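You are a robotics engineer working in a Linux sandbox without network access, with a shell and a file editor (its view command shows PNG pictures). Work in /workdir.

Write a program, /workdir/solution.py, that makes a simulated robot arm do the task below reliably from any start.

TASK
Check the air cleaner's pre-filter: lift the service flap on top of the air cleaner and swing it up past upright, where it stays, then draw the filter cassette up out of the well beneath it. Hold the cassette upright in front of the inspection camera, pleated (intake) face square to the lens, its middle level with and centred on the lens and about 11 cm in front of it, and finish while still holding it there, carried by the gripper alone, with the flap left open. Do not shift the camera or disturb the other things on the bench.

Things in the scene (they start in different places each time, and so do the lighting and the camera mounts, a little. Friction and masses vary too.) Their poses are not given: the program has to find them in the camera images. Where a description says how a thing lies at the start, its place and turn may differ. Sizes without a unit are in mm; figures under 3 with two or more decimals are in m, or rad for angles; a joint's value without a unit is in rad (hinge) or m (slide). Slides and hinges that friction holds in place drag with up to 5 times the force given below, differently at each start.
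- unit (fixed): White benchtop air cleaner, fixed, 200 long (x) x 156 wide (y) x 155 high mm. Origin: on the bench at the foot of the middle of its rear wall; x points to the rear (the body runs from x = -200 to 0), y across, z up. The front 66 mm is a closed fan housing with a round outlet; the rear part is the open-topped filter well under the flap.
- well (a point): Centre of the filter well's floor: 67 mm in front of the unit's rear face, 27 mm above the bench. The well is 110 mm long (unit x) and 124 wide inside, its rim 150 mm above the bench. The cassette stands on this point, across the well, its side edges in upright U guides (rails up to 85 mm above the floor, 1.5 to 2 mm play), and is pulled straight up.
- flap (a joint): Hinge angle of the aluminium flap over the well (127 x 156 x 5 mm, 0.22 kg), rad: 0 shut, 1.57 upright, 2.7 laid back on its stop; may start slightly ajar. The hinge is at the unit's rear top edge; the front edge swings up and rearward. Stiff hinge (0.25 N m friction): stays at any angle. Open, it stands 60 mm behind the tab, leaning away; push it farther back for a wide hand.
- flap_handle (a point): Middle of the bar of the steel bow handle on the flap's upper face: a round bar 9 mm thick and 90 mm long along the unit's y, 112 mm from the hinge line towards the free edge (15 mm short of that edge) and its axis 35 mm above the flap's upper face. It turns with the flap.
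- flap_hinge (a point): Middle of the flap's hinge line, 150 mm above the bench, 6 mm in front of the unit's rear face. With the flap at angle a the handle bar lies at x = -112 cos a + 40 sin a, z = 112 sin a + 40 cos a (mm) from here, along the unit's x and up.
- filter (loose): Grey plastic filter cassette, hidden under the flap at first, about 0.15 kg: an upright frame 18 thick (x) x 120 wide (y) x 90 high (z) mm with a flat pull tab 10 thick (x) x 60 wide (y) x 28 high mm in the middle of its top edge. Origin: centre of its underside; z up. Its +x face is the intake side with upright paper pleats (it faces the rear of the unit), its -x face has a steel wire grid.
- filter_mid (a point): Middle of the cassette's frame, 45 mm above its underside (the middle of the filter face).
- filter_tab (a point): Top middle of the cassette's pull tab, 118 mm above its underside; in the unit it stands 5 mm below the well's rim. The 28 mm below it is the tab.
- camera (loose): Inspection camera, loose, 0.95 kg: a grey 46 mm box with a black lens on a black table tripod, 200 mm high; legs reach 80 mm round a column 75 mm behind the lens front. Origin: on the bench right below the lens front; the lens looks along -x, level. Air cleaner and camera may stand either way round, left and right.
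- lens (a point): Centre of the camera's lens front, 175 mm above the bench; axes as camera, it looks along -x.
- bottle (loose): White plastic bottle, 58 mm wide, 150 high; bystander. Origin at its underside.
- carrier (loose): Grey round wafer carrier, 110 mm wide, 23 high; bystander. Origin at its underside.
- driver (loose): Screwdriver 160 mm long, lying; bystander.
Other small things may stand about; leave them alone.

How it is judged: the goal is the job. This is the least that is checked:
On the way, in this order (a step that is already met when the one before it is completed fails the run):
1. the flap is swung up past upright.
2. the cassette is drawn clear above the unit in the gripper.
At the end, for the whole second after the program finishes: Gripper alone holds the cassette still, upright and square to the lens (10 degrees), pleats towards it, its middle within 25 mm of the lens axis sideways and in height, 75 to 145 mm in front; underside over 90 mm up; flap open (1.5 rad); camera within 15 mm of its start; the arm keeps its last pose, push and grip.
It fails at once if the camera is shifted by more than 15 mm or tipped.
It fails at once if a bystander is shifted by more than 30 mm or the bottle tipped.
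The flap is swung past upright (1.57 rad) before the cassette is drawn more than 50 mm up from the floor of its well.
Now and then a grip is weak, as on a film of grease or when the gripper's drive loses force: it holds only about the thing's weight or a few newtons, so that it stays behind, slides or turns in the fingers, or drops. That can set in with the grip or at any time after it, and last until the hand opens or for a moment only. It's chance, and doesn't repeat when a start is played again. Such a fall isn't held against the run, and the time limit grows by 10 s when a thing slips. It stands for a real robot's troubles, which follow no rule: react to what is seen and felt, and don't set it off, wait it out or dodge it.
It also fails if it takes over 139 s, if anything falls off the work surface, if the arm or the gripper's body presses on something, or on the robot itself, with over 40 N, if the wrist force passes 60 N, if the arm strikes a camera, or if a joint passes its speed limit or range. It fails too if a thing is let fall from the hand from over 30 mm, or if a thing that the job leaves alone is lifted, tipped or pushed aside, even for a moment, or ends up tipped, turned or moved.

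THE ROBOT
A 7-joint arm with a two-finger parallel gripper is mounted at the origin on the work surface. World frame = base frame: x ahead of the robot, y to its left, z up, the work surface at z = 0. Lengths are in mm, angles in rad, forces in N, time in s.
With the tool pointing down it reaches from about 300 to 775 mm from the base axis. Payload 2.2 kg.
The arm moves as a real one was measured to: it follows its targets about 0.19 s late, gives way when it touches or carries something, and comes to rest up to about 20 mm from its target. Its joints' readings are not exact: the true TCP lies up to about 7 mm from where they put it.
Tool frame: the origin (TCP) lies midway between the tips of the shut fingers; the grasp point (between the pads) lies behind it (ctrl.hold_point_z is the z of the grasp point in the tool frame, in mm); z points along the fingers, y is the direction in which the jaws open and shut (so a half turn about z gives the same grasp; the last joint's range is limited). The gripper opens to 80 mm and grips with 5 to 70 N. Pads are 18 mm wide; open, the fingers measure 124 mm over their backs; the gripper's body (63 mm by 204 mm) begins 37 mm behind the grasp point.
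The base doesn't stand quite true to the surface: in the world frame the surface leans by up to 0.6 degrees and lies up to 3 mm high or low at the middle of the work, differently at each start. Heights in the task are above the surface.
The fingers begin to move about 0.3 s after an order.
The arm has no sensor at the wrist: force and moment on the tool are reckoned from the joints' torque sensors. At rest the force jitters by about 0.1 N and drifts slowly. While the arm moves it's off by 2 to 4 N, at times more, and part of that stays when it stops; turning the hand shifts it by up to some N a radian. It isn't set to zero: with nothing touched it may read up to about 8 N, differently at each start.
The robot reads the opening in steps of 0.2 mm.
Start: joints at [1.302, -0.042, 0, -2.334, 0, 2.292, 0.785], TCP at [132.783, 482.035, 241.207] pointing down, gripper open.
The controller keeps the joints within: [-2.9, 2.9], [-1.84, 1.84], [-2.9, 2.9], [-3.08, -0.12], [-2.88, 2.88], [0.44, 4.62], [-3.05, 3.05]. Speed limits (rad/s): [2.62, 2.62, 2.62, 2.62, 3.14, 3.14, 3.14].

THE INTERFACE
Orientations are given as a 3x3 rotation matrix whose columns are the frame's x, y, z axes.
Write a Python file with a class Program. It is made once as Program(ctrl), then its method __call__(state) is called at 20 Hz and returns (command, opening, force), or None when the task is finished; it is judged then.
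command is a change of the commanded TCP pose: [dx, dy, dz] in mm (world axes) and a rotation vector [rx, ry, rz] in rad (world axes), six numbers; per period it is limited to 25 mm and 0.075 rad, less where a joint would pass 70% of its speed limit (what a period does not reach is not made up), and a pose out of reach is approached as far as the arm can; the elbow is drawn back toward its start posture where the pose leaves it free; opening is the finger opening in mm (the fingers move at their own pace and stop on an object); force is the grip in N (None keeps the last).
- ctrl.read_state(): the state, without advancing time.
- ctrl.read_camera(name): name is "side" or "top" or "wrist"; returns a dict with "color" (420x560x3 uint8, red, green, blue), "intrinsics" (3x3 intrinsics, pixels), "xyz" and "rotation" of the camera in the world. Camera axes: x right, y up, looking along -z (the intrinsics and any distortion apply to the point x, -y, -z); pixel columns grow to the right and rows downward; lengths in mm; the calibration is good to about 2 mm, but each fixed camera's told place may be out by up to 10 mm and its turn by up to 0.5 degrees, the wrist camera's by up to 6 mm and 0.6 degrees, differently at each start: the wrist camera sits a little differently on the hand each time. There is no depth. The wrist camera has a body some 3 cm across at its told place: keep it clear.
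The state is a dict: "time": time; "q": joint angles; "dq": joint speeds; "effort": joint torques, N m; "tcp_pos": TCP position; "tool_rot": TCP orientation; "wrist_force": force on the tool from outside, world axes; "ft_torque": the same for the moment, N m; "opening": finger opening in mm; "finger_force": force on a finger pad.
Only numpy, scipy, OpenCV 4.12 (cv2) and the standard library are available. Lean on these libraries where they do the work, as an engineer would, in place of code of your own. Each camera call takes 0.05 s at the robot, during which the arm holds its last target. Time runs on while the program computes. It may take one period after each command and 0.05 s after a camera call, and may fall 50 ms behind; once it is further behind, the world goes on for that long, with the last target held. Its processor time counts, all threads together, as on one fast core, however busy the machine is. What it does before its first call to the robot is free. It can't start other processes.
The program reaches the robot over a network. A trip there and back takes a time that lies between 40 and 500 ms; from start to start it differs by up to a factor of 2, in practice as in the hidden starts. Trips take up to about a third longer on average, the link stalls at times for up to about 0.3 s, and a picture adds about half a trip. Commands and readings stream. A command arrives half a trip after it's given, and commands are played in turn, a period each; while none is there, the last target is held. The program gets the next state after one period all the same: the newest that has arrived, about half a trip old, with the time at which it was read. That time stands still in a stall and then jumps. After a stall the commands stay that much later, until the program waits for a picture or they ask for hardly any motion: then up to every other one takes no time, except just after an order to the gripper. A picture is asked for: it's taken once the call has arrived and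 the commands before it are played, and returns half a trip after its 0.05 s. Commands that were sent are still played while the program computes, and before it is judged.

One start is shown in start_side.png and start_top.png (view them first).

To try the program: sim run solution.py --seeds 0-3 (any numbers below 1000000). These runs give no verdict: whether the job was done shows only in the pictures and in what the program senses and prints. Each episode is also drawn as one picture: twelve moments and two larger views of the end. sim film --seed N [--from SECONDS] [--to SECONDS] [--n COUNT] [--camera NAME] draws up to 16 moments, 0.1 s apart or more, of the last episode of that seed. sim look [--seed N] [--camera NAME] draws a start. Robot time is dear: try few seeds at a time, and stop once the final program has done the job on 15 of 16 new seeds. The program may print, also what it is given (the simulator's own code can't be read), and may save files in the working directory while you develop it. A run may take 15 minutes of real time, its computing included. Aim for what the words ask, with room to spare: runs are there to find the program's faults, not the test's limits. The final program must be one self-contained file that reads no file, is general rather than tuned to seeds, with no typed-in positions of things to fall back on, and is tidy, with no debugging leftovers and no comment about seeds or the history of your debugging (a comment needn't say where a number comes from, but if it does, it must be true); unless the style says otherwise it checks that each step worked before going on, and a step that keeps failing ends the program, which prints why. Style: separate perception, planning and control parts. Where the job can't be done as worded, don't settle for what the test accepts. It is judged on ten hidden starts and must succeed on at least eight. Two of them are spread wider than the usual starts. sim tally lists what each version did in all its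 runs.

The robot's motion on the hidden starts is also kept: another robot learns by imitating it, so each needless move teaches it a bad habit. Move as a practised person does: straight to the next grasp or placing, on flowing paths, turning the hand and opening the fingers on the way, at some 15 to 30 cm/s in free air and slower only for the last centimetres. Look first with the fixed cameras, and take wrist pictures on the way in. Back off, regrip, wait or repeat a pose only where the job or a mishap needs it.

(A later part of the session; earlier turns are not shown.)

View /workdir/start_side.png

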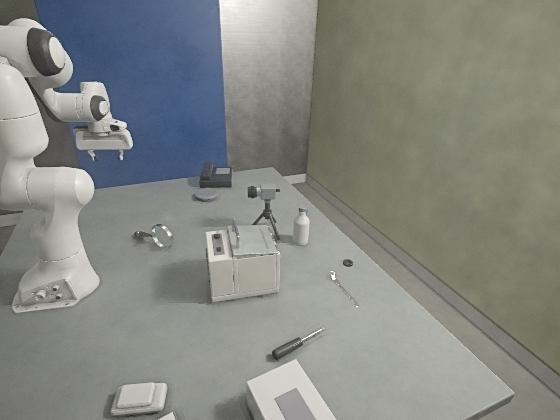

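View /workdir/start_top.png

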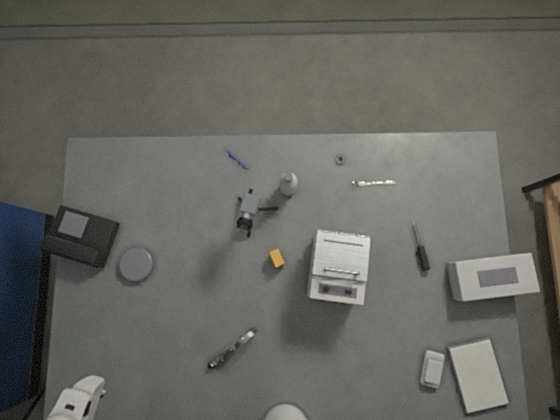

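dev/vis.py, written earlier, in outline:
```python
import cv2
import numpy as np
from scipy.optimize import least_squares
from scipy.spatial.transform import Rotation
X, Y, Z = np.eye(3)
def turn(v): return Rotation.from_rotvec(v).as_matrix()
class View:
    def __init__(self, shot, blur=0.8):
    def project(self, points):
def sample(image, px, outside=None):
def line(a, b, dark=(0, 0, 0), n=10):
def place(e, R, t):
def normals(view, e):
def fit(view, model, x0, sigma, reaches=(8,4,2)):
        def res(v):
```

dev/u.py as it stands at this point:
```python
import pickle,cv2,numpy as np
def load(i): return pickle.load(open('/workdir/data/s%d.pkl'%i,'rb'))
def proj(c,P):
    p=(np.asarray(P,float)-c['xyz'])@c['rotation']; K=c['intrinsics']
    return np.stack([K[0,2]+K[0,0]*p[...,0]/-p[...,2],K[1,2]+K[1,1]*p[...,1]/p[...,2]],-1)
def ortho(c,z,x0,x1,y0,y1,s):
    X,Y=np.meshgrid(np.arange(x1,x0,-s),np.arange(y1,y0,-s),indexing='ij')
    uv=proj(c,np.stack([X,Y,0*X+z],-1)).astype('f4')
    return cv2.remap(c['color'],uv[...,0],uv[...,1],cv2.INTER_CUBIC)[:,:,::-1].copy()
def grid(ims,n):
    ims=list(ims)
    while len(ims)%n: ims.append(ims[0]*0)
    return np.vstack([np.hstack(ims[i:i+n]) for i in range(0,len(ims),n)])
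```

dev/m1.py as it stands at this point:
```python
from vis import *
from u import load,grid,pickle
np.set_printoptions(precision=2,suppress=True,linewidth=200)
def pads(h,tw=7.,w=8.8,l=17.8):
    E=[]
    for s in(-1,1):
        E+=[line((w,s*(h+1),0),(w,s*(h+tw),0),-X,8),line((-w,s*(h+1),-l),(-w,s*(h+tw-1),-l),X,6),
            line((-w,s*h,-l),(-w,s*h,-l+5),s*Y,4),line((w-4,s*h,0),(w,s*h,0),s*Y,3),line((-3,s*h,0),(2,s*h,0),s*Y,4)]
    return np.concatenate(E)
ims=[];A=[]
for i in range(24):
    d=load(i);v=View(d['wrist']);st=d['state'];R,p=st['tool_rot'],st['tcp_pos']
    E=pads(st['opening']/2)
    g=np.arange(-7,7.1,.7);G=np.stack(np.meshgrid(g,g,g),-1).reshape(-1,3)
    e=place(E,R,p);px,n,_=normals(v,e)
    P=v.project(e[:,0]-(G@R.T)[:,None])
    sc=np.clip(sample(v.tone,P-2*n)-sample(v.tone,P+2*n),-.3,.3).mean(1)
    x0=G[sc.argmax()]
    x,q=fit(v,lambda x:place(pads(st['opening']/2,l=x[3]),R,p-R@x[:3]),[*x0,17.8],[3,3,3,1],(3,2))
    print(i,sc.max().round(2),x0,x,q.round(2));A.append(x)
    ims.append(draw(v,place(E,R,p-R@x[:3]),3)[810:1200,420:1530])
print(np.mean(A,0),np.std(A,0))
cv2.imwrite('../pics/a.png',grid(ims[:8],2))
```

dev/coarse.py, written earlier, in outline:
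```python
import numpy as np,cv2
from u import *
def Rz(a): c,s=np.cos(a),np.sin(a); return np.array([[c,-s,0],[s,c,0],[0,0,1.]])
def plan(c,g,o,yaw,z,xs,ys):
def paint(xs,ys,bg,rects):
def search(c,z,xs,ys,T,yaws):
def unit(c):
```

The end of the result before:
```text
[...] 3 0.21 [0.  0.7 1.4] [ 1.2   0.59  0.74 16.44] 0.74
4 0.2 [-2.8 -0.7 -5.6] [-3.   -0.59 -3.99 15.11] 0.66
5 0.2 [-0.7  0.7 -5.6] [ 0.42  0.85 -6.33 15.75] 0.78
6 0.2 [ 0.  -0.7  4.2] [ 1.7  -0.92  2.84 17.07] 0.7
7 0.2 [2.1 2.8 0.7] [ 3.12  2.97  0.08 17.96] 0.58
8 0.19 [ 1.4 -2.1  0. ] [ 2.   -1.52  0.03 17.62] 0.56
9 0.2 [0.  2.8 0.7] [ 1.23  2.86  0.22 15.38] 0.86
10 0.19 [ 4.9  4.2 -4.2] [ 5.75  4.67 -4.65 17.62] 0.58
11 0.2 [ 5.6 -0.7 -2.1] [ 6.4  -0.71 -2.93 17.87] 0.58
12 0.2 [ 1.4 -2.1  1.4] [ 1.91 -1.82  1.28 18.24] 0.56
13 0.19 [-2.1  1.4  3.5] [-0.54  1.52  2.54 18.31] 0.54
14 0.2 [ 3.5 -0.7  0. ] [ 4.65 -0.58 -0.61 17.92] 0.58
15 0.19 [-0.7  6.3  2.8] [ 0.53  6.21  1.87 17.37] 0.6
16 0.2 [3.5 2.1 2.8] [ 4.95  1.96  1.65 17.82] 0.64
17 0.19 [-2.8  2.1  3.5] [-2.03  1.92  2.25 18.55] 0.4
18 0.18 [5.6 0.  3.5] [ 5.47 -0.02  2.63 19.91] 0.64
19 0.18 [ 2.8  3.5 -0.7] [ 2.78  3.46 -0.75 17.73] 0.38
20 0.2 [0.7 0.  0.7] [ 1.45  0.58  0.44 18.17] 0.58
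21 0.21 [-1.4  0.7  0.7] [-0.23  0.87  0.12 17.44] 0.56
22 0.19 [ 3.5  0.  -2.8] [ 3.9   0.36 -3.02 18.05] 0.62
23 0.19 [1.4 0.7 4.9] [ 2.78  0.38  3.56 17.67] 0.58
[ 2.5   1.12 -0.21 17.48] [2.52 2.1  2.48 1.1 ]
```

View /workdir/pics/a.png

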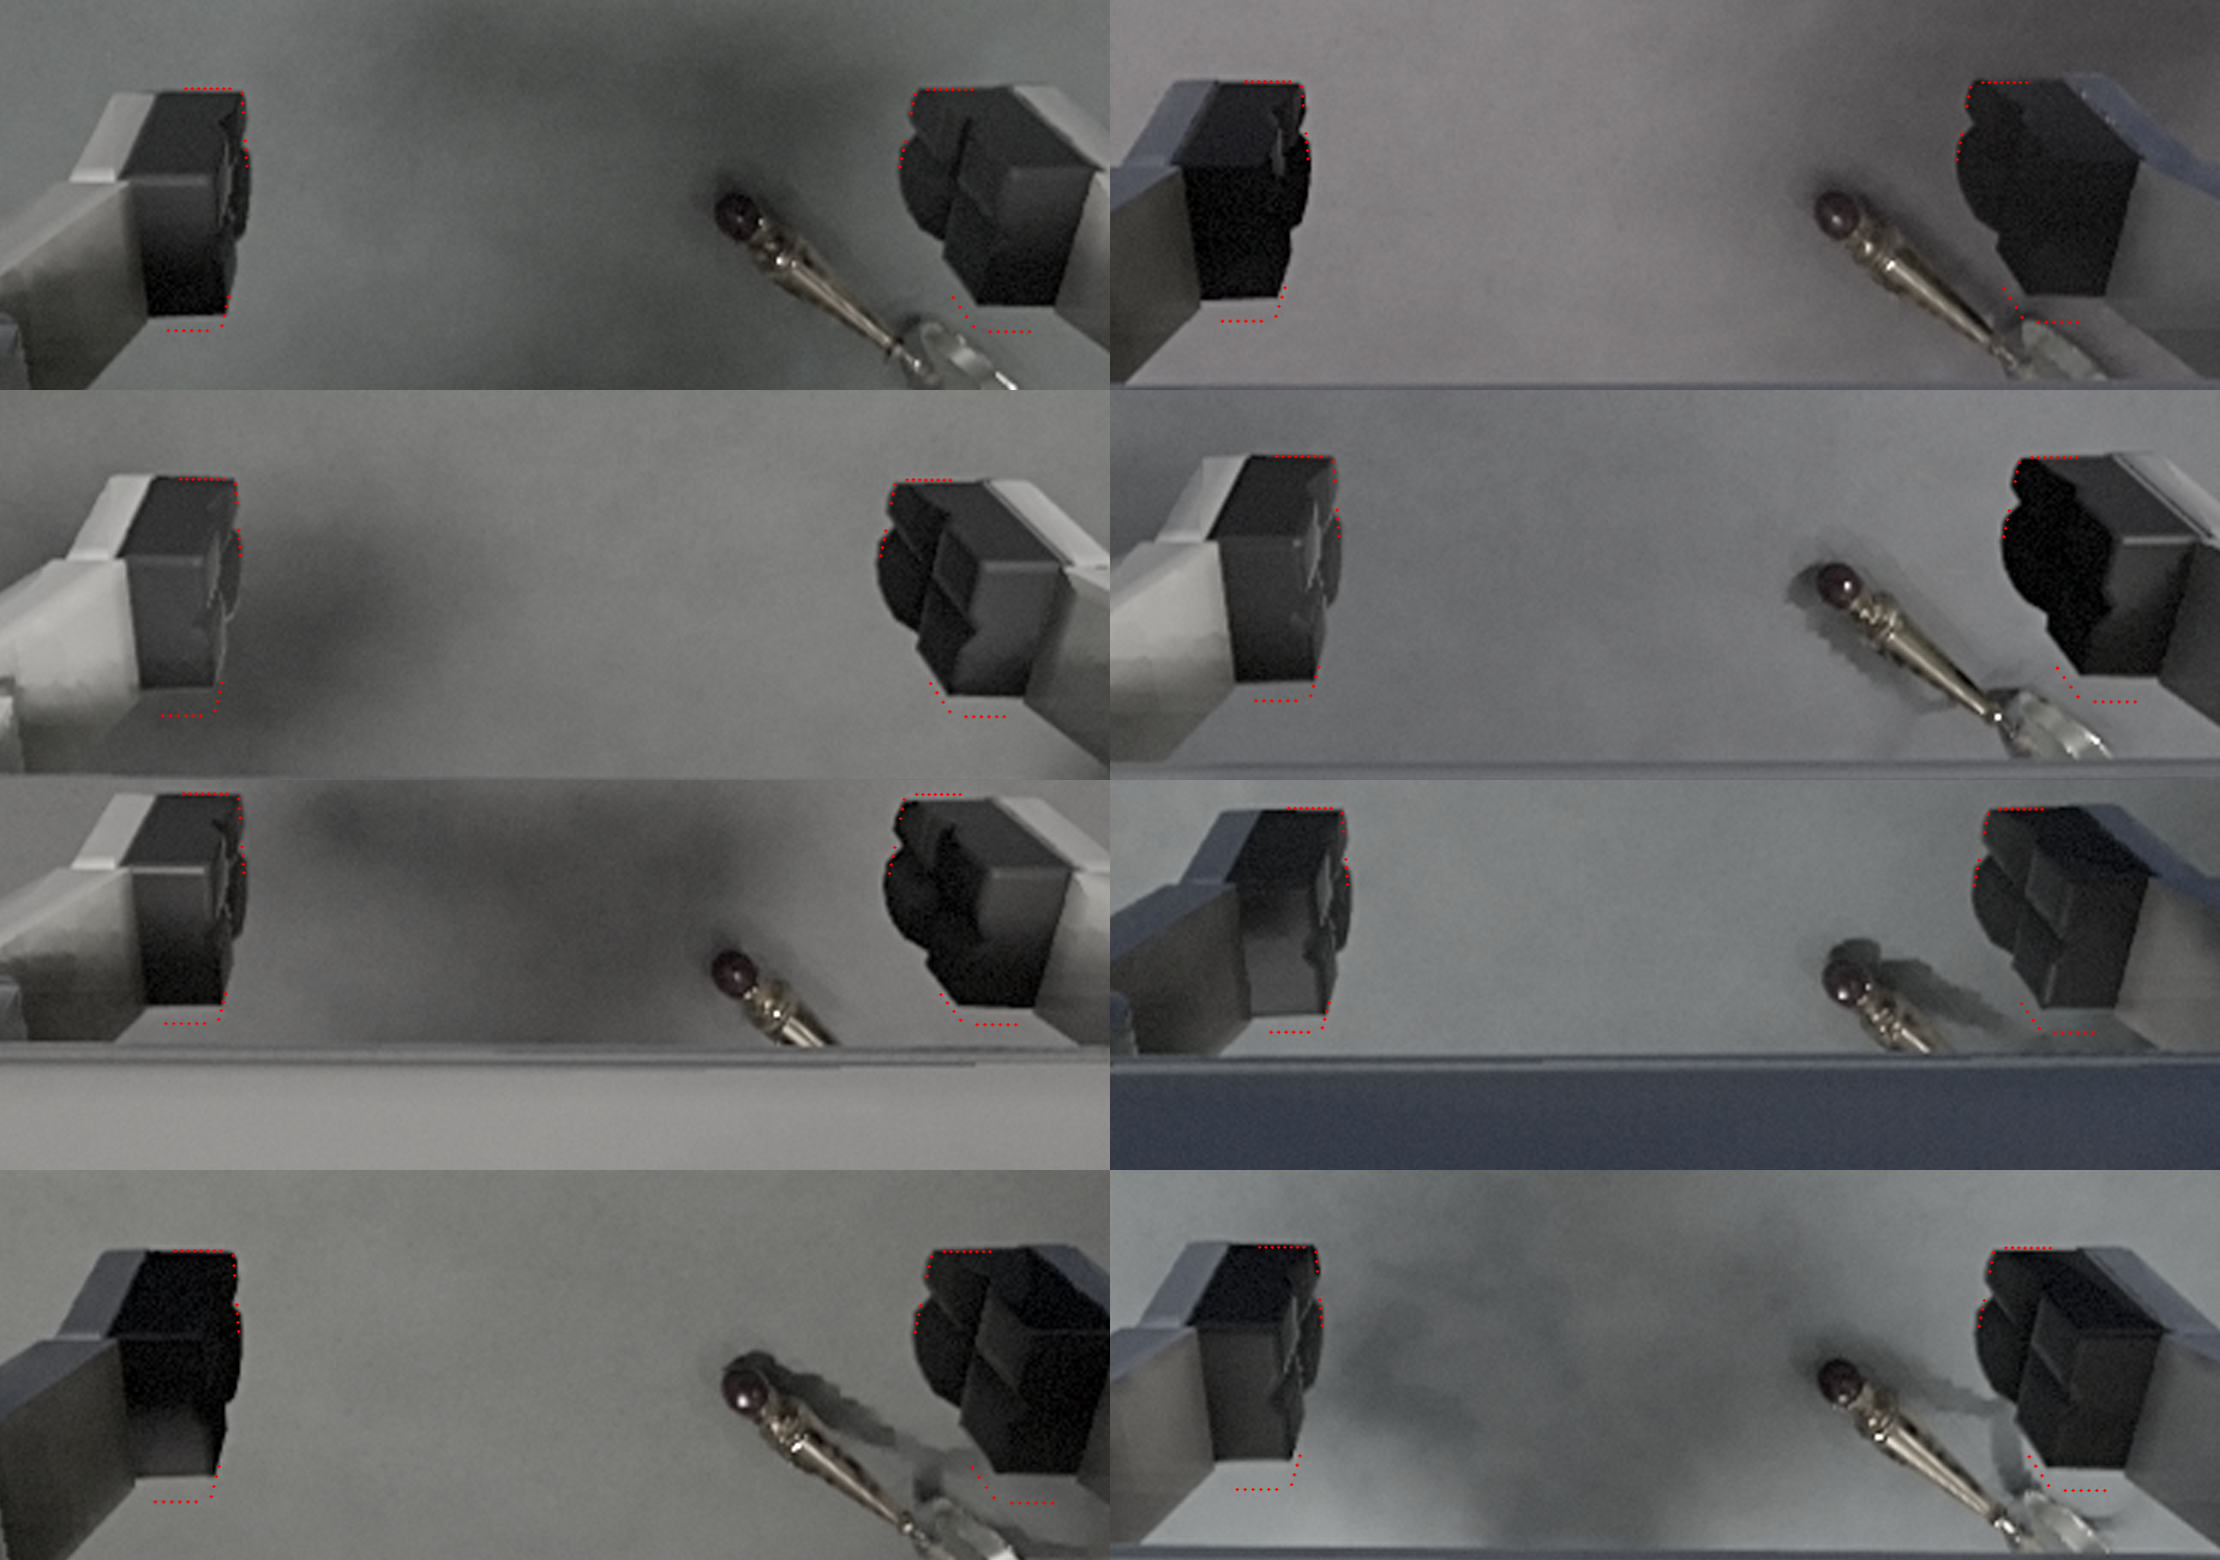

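```bash
cd /workdir/dev; cat > m1.py <<'E'
from vis import *
from u import load,grid,pickle
np.set_printoptions(precision=2,suppress=True,linewidth=200)
def pads(h,wt=5.5,w=8.8,l=17.6):
    E=[]
    for s in(-1,1):
        E+=[line((wt,s*(h+1),0),(wt,s*(h+7),0),-X,8),line((-w,s*(h+1),-l),(-w,s*(h+6),-l),X,8),
            line((-w,s*h,-l+.5),(-w,s*h,-l+4),s*Y,4),line((wt-3,s*h,0),(wt,s*h,0),s*Y,3),line((-5,s*h,0),(-1,s*h,0),s*Y,4)]
    return np.concatenate(E)
ims=[];A=[]
for i in range(24):
    d=load(i);v=View(d['wrist']);st=d['state'];R,p=st['tool_rot'],st['tcp_pos']
    E=pads(st['opening']/2)
    g=np.arange(-7,7.1,.7);G=np.stack(np.meshgrid(g,g,g),-1).reshape(-1,3)
    e=place(E,R,p);px,n,_=normals(v,e)
    P=v.project(e[:,0]-(G@R.T)[:,None])
    sc=np.clip(sample(v.tone,P-2*n)-sample(v.tone,P+2*n),-.3,.3).mean(1)
    x0=G[sc.argmax()]
    M=lambda x:place(pads(st['opening']/2,wt=x[3]),R@turn(Z*x[4]),p-R@x[:3])
    x,q=fit(v,M,[*x0,5.5,0],[3,3,3,1,.01],(4,3,2))
    print(i,sc.max().round(2),x0,x,q.round(2));A.append(x)
    ims.append(draw(v,M(x),3)[810:1200,420:1530])
print(np.mean(A,0),np.std(A,0))
cv2.imwrite('../pics/a.png',grid(ims[:4],2))
E
python3 m1.py
cat > m2.py <<'E'
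from vis import *
from coarse import *
np.set_printoptions(precision=2,suppress=True,linewidth=200)
ims=[]
for k,off in((0,(0,0,0)),):
    log,pics=pickle.load(open('../data/sv%d.pkl'%k,'rb'))
    _,u,ua=unit(load(k)['top']);_,c,ca=cam(load(k)['top'])
    for j in (5,7):
        ims.append(plan(pics[j],pics[j]['color'],u,ua,155,np.arange(30,-230,-1/3),np.arange(110,-110,-1/3))[:,:,::-1])
    for j in (13,15):
        ims.append(cv2.resize(pics[j]['color'][:260,(200,150)[j>13]+80*(j==13):,::-1][:,:220],None,fx=3,fy=3,interpolation=cv2.INTER_CUBIC))
cv2.imwrite('../pics/b.png',grid(ims,2))
E
python3 m2.py
```

View /workdir/pics/a.png

View /workdir/pics/b.png

```text
0 0.3 [ 2.1 -1.4  0. ] [ 2.43 -1.38 -0.34  6.07 -0.01] 0.93
1 0.3 [ 0.7  4.9 -0.7] [ 1.66  4.87 -1.33  5.8  -0.01] 0.96
2 0.28 [ 3.5  0.  -2.8] [ 3.32  0.13 -2.23  5.49  0.01] 0.96
3 0.3 [-1.4  0.7  0.7] [-1.2   0.44  0.32  6.03 -0.  ] 0.98
4 0.3 [-4.9 -0.7 -4.9] [-4.54 -0.67 -4.83  6.25  0.  ] 0.96
5 0.3 [-2.1  0.7 -6.3] [-1.72  0.64 -6.8   6.17 -0.01] 0.98
6 0.3 [-1.4 -1.4  2.8] [-1.07 -1.09  2.32  5.69 -0.01] 0.96
7 0.3 [ 0.7  2.8 -0.7] [ 0.38  2.96 -0.47  5.46  0.01] 0.96
8 0.3 [-1.4 -1.4  0.7] [-0.52 -1.56 -0.35  6.01  0.  ] 0.96
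9 0.3 [-1.4  2.8  0. ] [-1.01  2.56 -0.48  5.96 -0.01] 0.96
10 0.3 [ 2.8  4.9 -4.9] [ 2.99  4.57 -5.1   5.53 -0.01] 0.96
11 0.3 [ 4.2 -0.7 -3.5] [ 3.75 -0.72 -3.59  5.55  0.  ] 0.93
12 0.29 [-0.7 -2.1  0.7] [-0.41 -2.03  0.68  5.99  0.  ] 0.93
13 0.3 [-2.8  1.4  1.4] [-2.95  1.1   1.42  5.48 -0.  ] 0.94
14 0.3 [ 1.4 -0.7 -0.7] [ 1.79 -0.66 -1.06  5.59 -0.  ] 0.96
15 0.3 [-2.1  6.3  1.4] [-2.13  6.13  1.35  5.75 -0.  ] 0.96
16 0.29 [2.8 2.1 0.7] [1.88 1.92 1.18 5.37 0.  ] 0.96
17 0.3 [-4.9  2.1  2.8] [-4.56  2.01  1.91  5.7   0.01] 0.94
18 0.3 [2.8 0.  2.1] [ 2.43 -0.09  2.16  5.41  0.  ] 0.96
19 0.24 [ 1.4  3.5 -2.8] [ 1.07  3.71 -1.99  5.71  0.01] 0.94
20 0.3 [-1.4  0.7  0. ] [-1.34  0.47  0.05  5.71 -0.  ] 0.96
21 0.3 [-2.8  0.7  0. ] [-2.9   0.86 -0.35  5.73  0.  ] 0.96
22 0.3 [ 1.4  0.7 -3.5] [ 1.31  0.21 -3.67  5.65 -0.01] 0.96
23 0.3 [-0.7  0.7  3.5] [-0.16  0.39  3.16  5.42  0.01] 0.96
[-0.06  1.03 -0.75  5.73  0.  ] [2.33 2.12 2.5  0.25 0.01]
```

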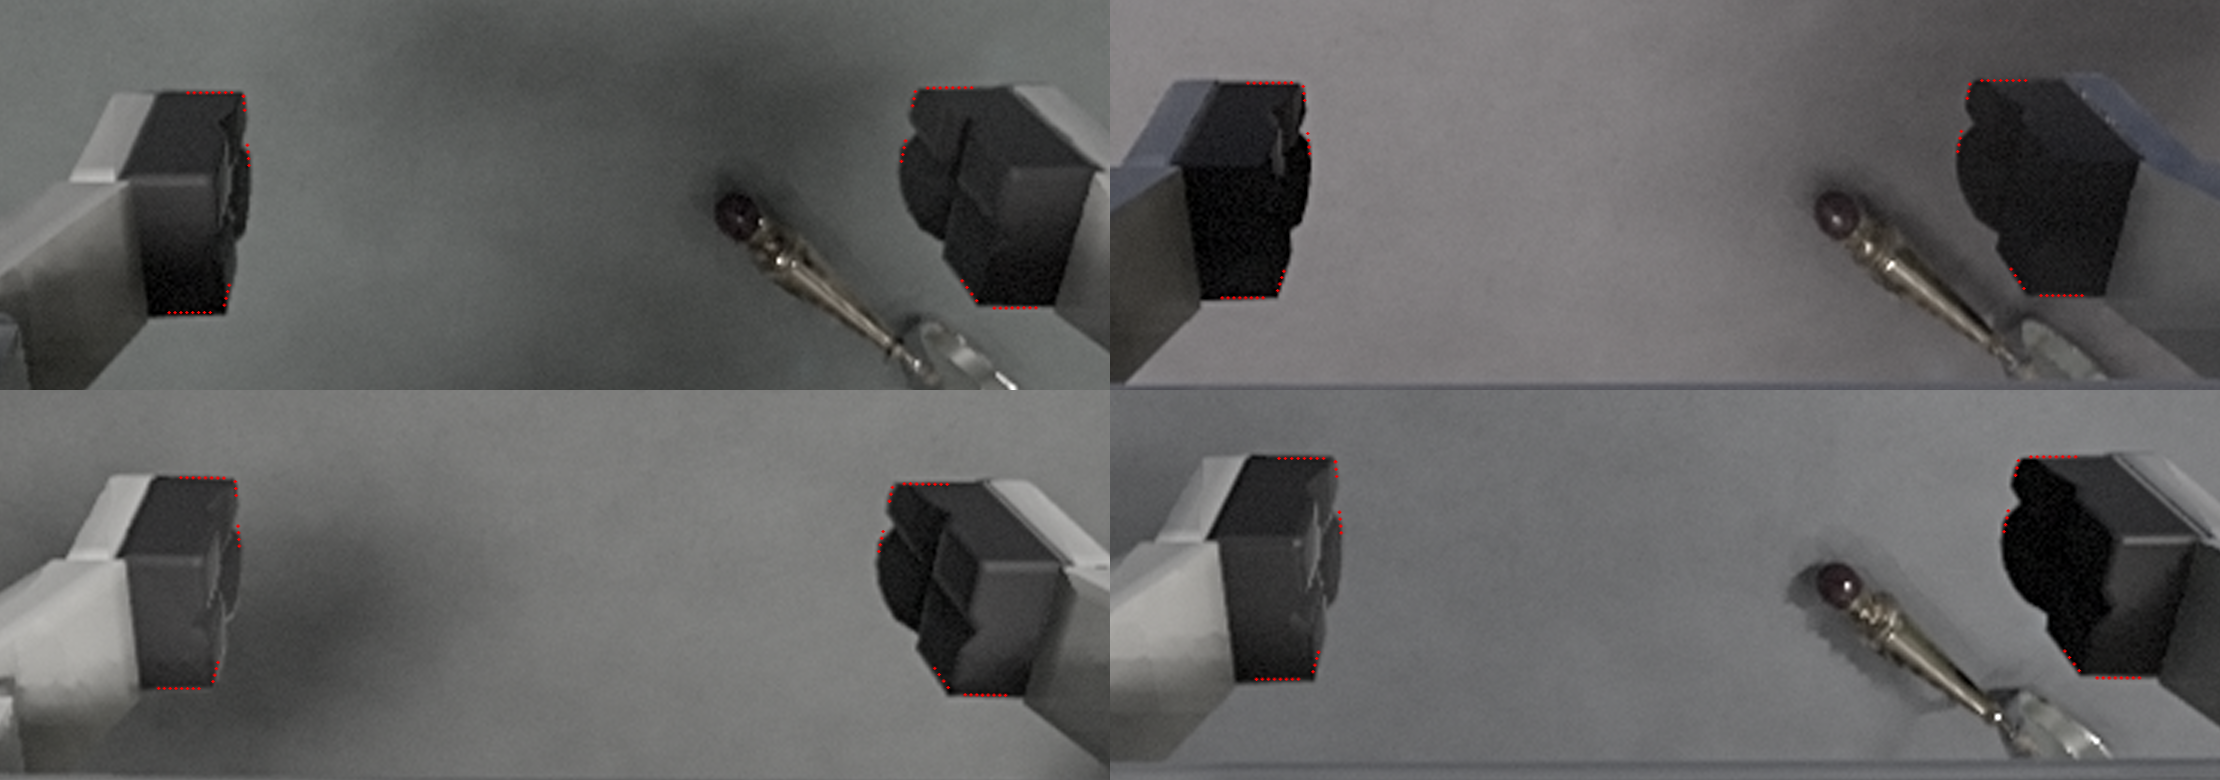

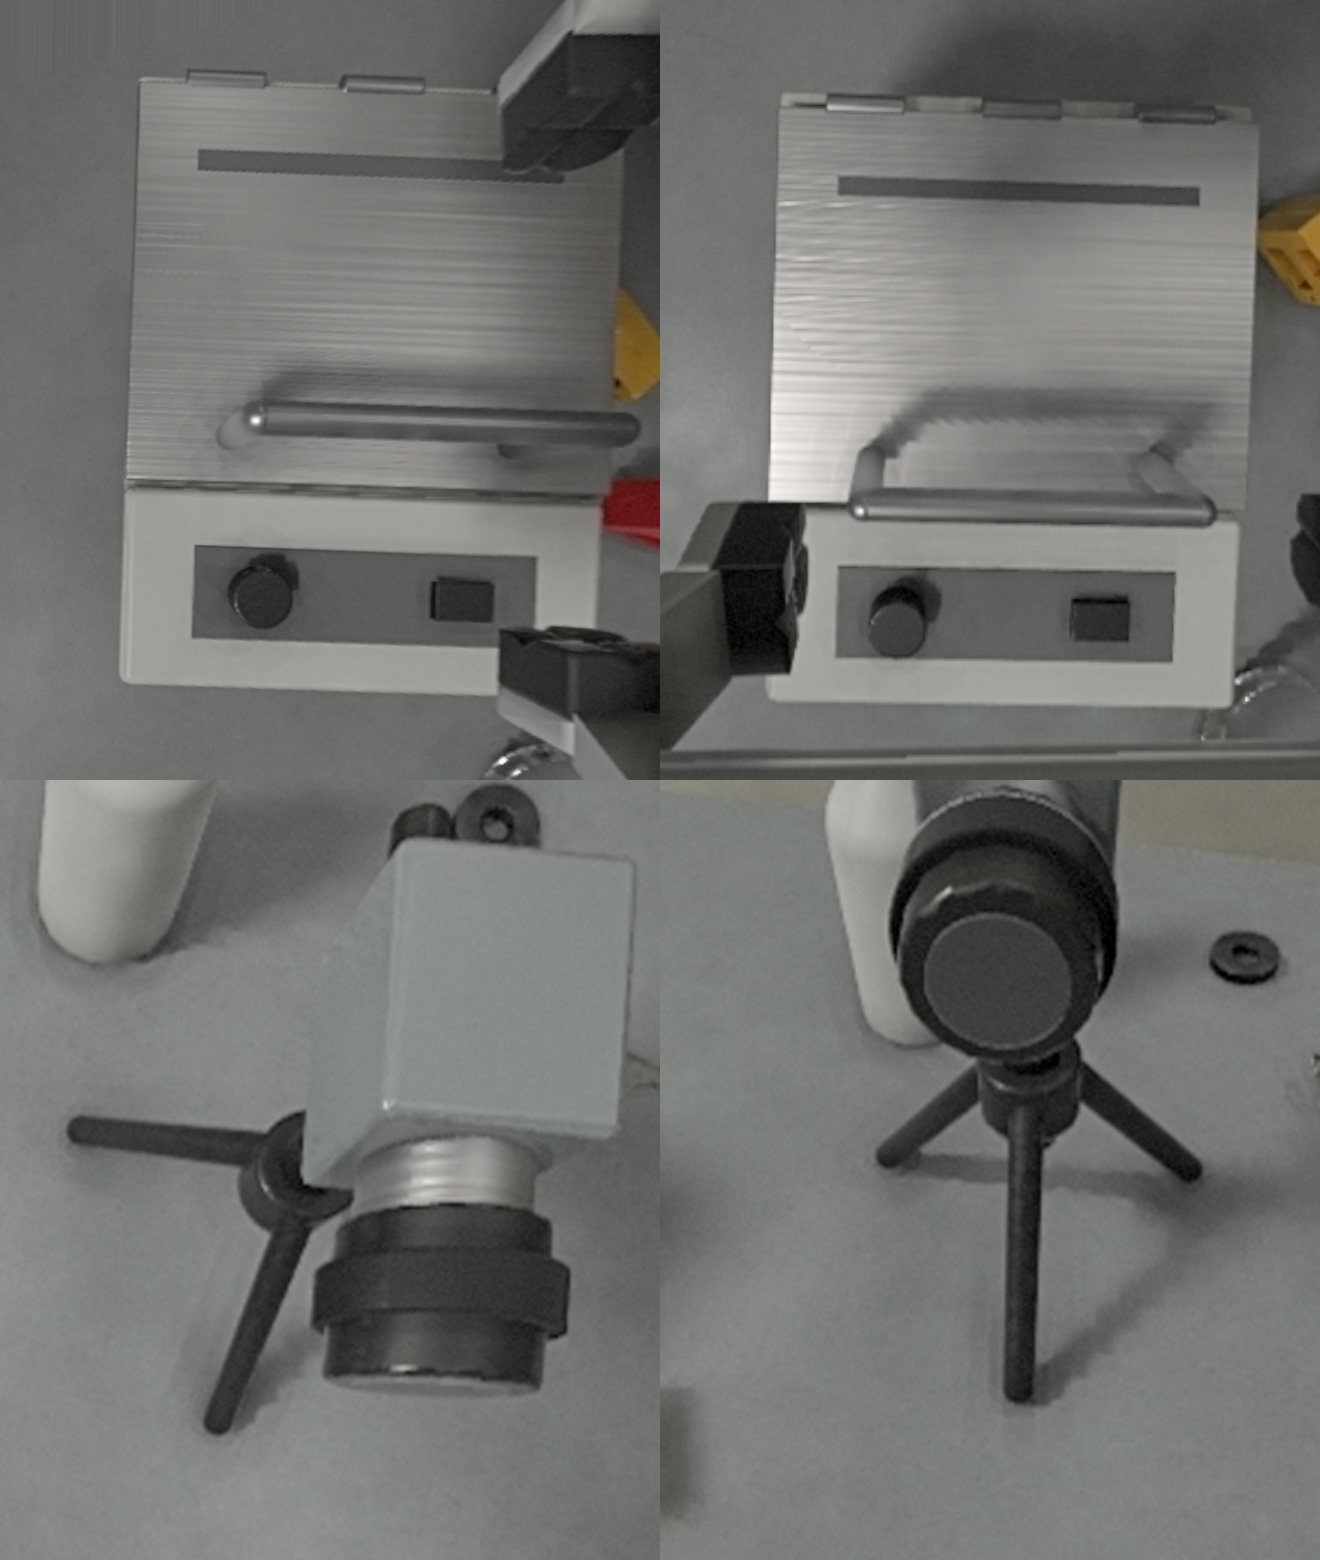

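```bash
cd /workdir/dev; cat > m2.py <<'E'
from vis import *
import vis
from coarse import *
np.set_printoptions(precision=2,suppress=True,linewidth=200)
OFF={0:([2.43,-1.38,-.34],-.008),1:([1.66,4.87,-1.33],-.007)}
def wv(p,k):
    v=View(p); R=p['st']['tool_rot']; v.eye=v.eye+R@OFF[k][0]; return v
def rect(x0,x1,y0,y1,z,s=1):
    return np.concatenate([line((x0,y0,z),(x0,y1,z),s*X,14),line((x1,y0,z),(x1,y1,z),-s*X,14),line((x0,y0,z),(x1,y0,z),s*Y,6),line((x0,y1,z),(x1,y1,z),-s*Y,6)])
def rod(a,b,r,eye,dark=1,n=8):
    a,b=np.array(a,float),np.array(b,float); s=np.cross(b-a,eye-a); s/=np.linalg.norm(s)
    return np.concatenate([line(a+k*r*s,b+k*r*s,-k*s*dark,n) for k in(1,-1)])
def arc(x,r,a0,a1,dark,n=10):
    a=np.linspace(a0,a1,n);u=np.c_[0*a,np.sin(a),np.cos(a)]
    return np.stack([r*u+[x,0,175],np.cross(X,u),-dark*u],1)
def um(x,eye):
    R=Rz(x[3]);t=x[:3];eye=(eye-t)@R
    F=turn(Y*x[4]);H=np.array([-6,0,150.])
    fl=np.concatenate([rect(x[8],x[9],-x[10],x[10],5),line((-125,78,5),(-2,78,5)),line((-125,-78,5),(-2,-78,5)),rod((-112,-40,40),(-112,40,40),4.5,(eye-H)@F,0)])
    b=np.concatenate([rect(x[5],x[6],-x[7],x[7],155),line((-199,-70,154),(-199,70,154),n=14),line((-195,77,154),(-138,77,154)),line((-195,-77,154),(-138,-77,154))])
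    return place(np.concatenate([b,place(fl,F,H)]),R,t)
def cm(x,eye):
    R=Rz(x[3]);t=x[:3];eye=(eye-t)@R
    E=[rod((1,0,175),(x[6],0,175),x[4],eye,n=4),rod((x[6]+1,0,175),(x[6]+11,0,175),x[5],eye,n=4),arc(0,x[4],1.8,4.5,1),arc(0,x[9],0,6,-1)]
    for a in(np.pi,np.pi/3,-np.pi/3):
        u=np.array([np.cos(a),np.sin(a),0]);tip=x[7]*u+[75,0,4];hub=np.array([75,0,x[8]])
        E.append(rod(tip,tip+.6*(hub-tip),4.5,eye))
        d=(hub-tip)/np.linalg.norm(hub-tip);s=np.cross(d,eye-tip);s/=np.linalg.norm(s);w=np.cross(s,eye-tip);w/=np.linalg.norm(w)*np.sign(w@d)
        E.append(line(tip-4.5*w-s,tip-4.5*w+s,d,3))
    E+=[line((50,s*23,198),(100,s*23,198)) for s in(1,-1)]
    return place(np.concatenate(E),R,t)
def multi(views,model,x0,sigma,reaches):
    x=x0=np.array(x0,float)
    for r in reaches:
        G=[]
        for view in views:
            px, n, pol = normals(view, model(x,view.eye))
            d = np.arange(-r - 1, r + 1.01, .25)
            prof = sample(view.tone, px[:, None] + d[:, None] * n[:, None])
            g = prof[:, :-8] - prof[:, 8:]; d = d[4:-4]
            g = np.where(pol[:, None], g, abs(g))
            k = (g * (1 - .5 * (d / r) ** 2)).argmax(1)
            w = np.clip(g[np.arange(len(k)), k] / .06, 0, 1) * (px>3).all(1)*(px<[556,416]).all(1)
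            G.append((view,px+d[k,None]*n,n,w))
        res=lambda v:np.concatenate([w*((V.project(model(v,V.eye)[:,0])-g)*n).sum(1) for V,g,n,w in G]+[.3*(v-x0)/sigma])
        x=least_squares(res,x,loss='cauchy',f_scale=r/4,x_scale=sigma,max_nfev=10).x
    return x
ims=[]
for k in(0,1):
    log,pics=pickle.load(open('../data/sv%d.pkl'%k,'rb'))
    _,u,ua=unit(load(k)['top']);_,c,ca=cam(load(k)['top']);print(u,ua,c,ca)
    for j in(2,3,5,7):
        v=wv(pics[j],k)
        x=multi([v],um,[*u,0,ua,.05,-183,-153,56,-26,-20,59],np.array([9,9,9,.05,.1,1,1,1,1,1,1]),(16,12,8,6,4,3,2));print(j,x)
        if j==3: ims.append(draw(v,um(x,v.eye))[100:740,400:1120])
    V=[wv(pics[j],k) for j in(9,11,13,15)]
    x=multi(V,cm,[*c,0,ca,19,22,12,80,100,14],np.array([9,9,9,.05,1,1,1,2,9,1]),(30,20,16,12,8,6,4,3,2));print(x)
    ims+=[draw(v,cm(x,v.eye))[:640,300:1020] for v in (V[0],V[2])]
cv2.imwrite('../pics/b.png',grid(ims,3))
E
python3 m2.py
```

View /workdir/pics/b.png

```text
[627.91 190.32] -0.2617993877991494 [ 595.86 -143.6 ] 0.20943951023931956
2 [ 623.52  177.5     5.76   -0.3     0.   -181.81 -151.91   55.05  -25.09  -18.37   58.86]
3 [ 623.95  177.35    5.5    -0.3     0.02 -182.28 -152.56   55.13  -25.81  -18.96   58.64]
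5 [ 623.59  178.64    5.97   -0.3     0.   -183.12 -153.16   55.03  -26.56  -19.8    58.8 ]
7 [ 621.69  183.13    1.32   -0.29    0.05 -183.35 -152.81   56.12  -24.71  -18.4    59.79]
[ 593.29 -148.89    0.19    0.13   20.81   24.58   12.03   76.86  100.36   13.2 ]
[ 593.71 -190.17] 0.2617993877991494 [596.7  140.64] 0.05235987755982989
2 [ 599.57 -207.81  -12.09    0.26    0.19 -181.   -149.27   62.04  -17.48   -9.02   68.8 ]
3 [ 599.32 -209.99  -15.55    0.26    0.2  -180.75 -148.55   61.18  -15.     -6.38   70.56]
5 [ 598.85 -199.73   -0.34    0.26    0.   -182.86 -151.76   60.56  -21.54  -14.72   64.7 ]
7 [ 591.23 -199.7    -7.51    0.26    0.27 -182.58 -150.48   61.1   -19.71  -13.1    66.45]
[612.68 130.32  -3.61  -0.05  21.16  25.3   12.    79.54 101.81  16.22]
```

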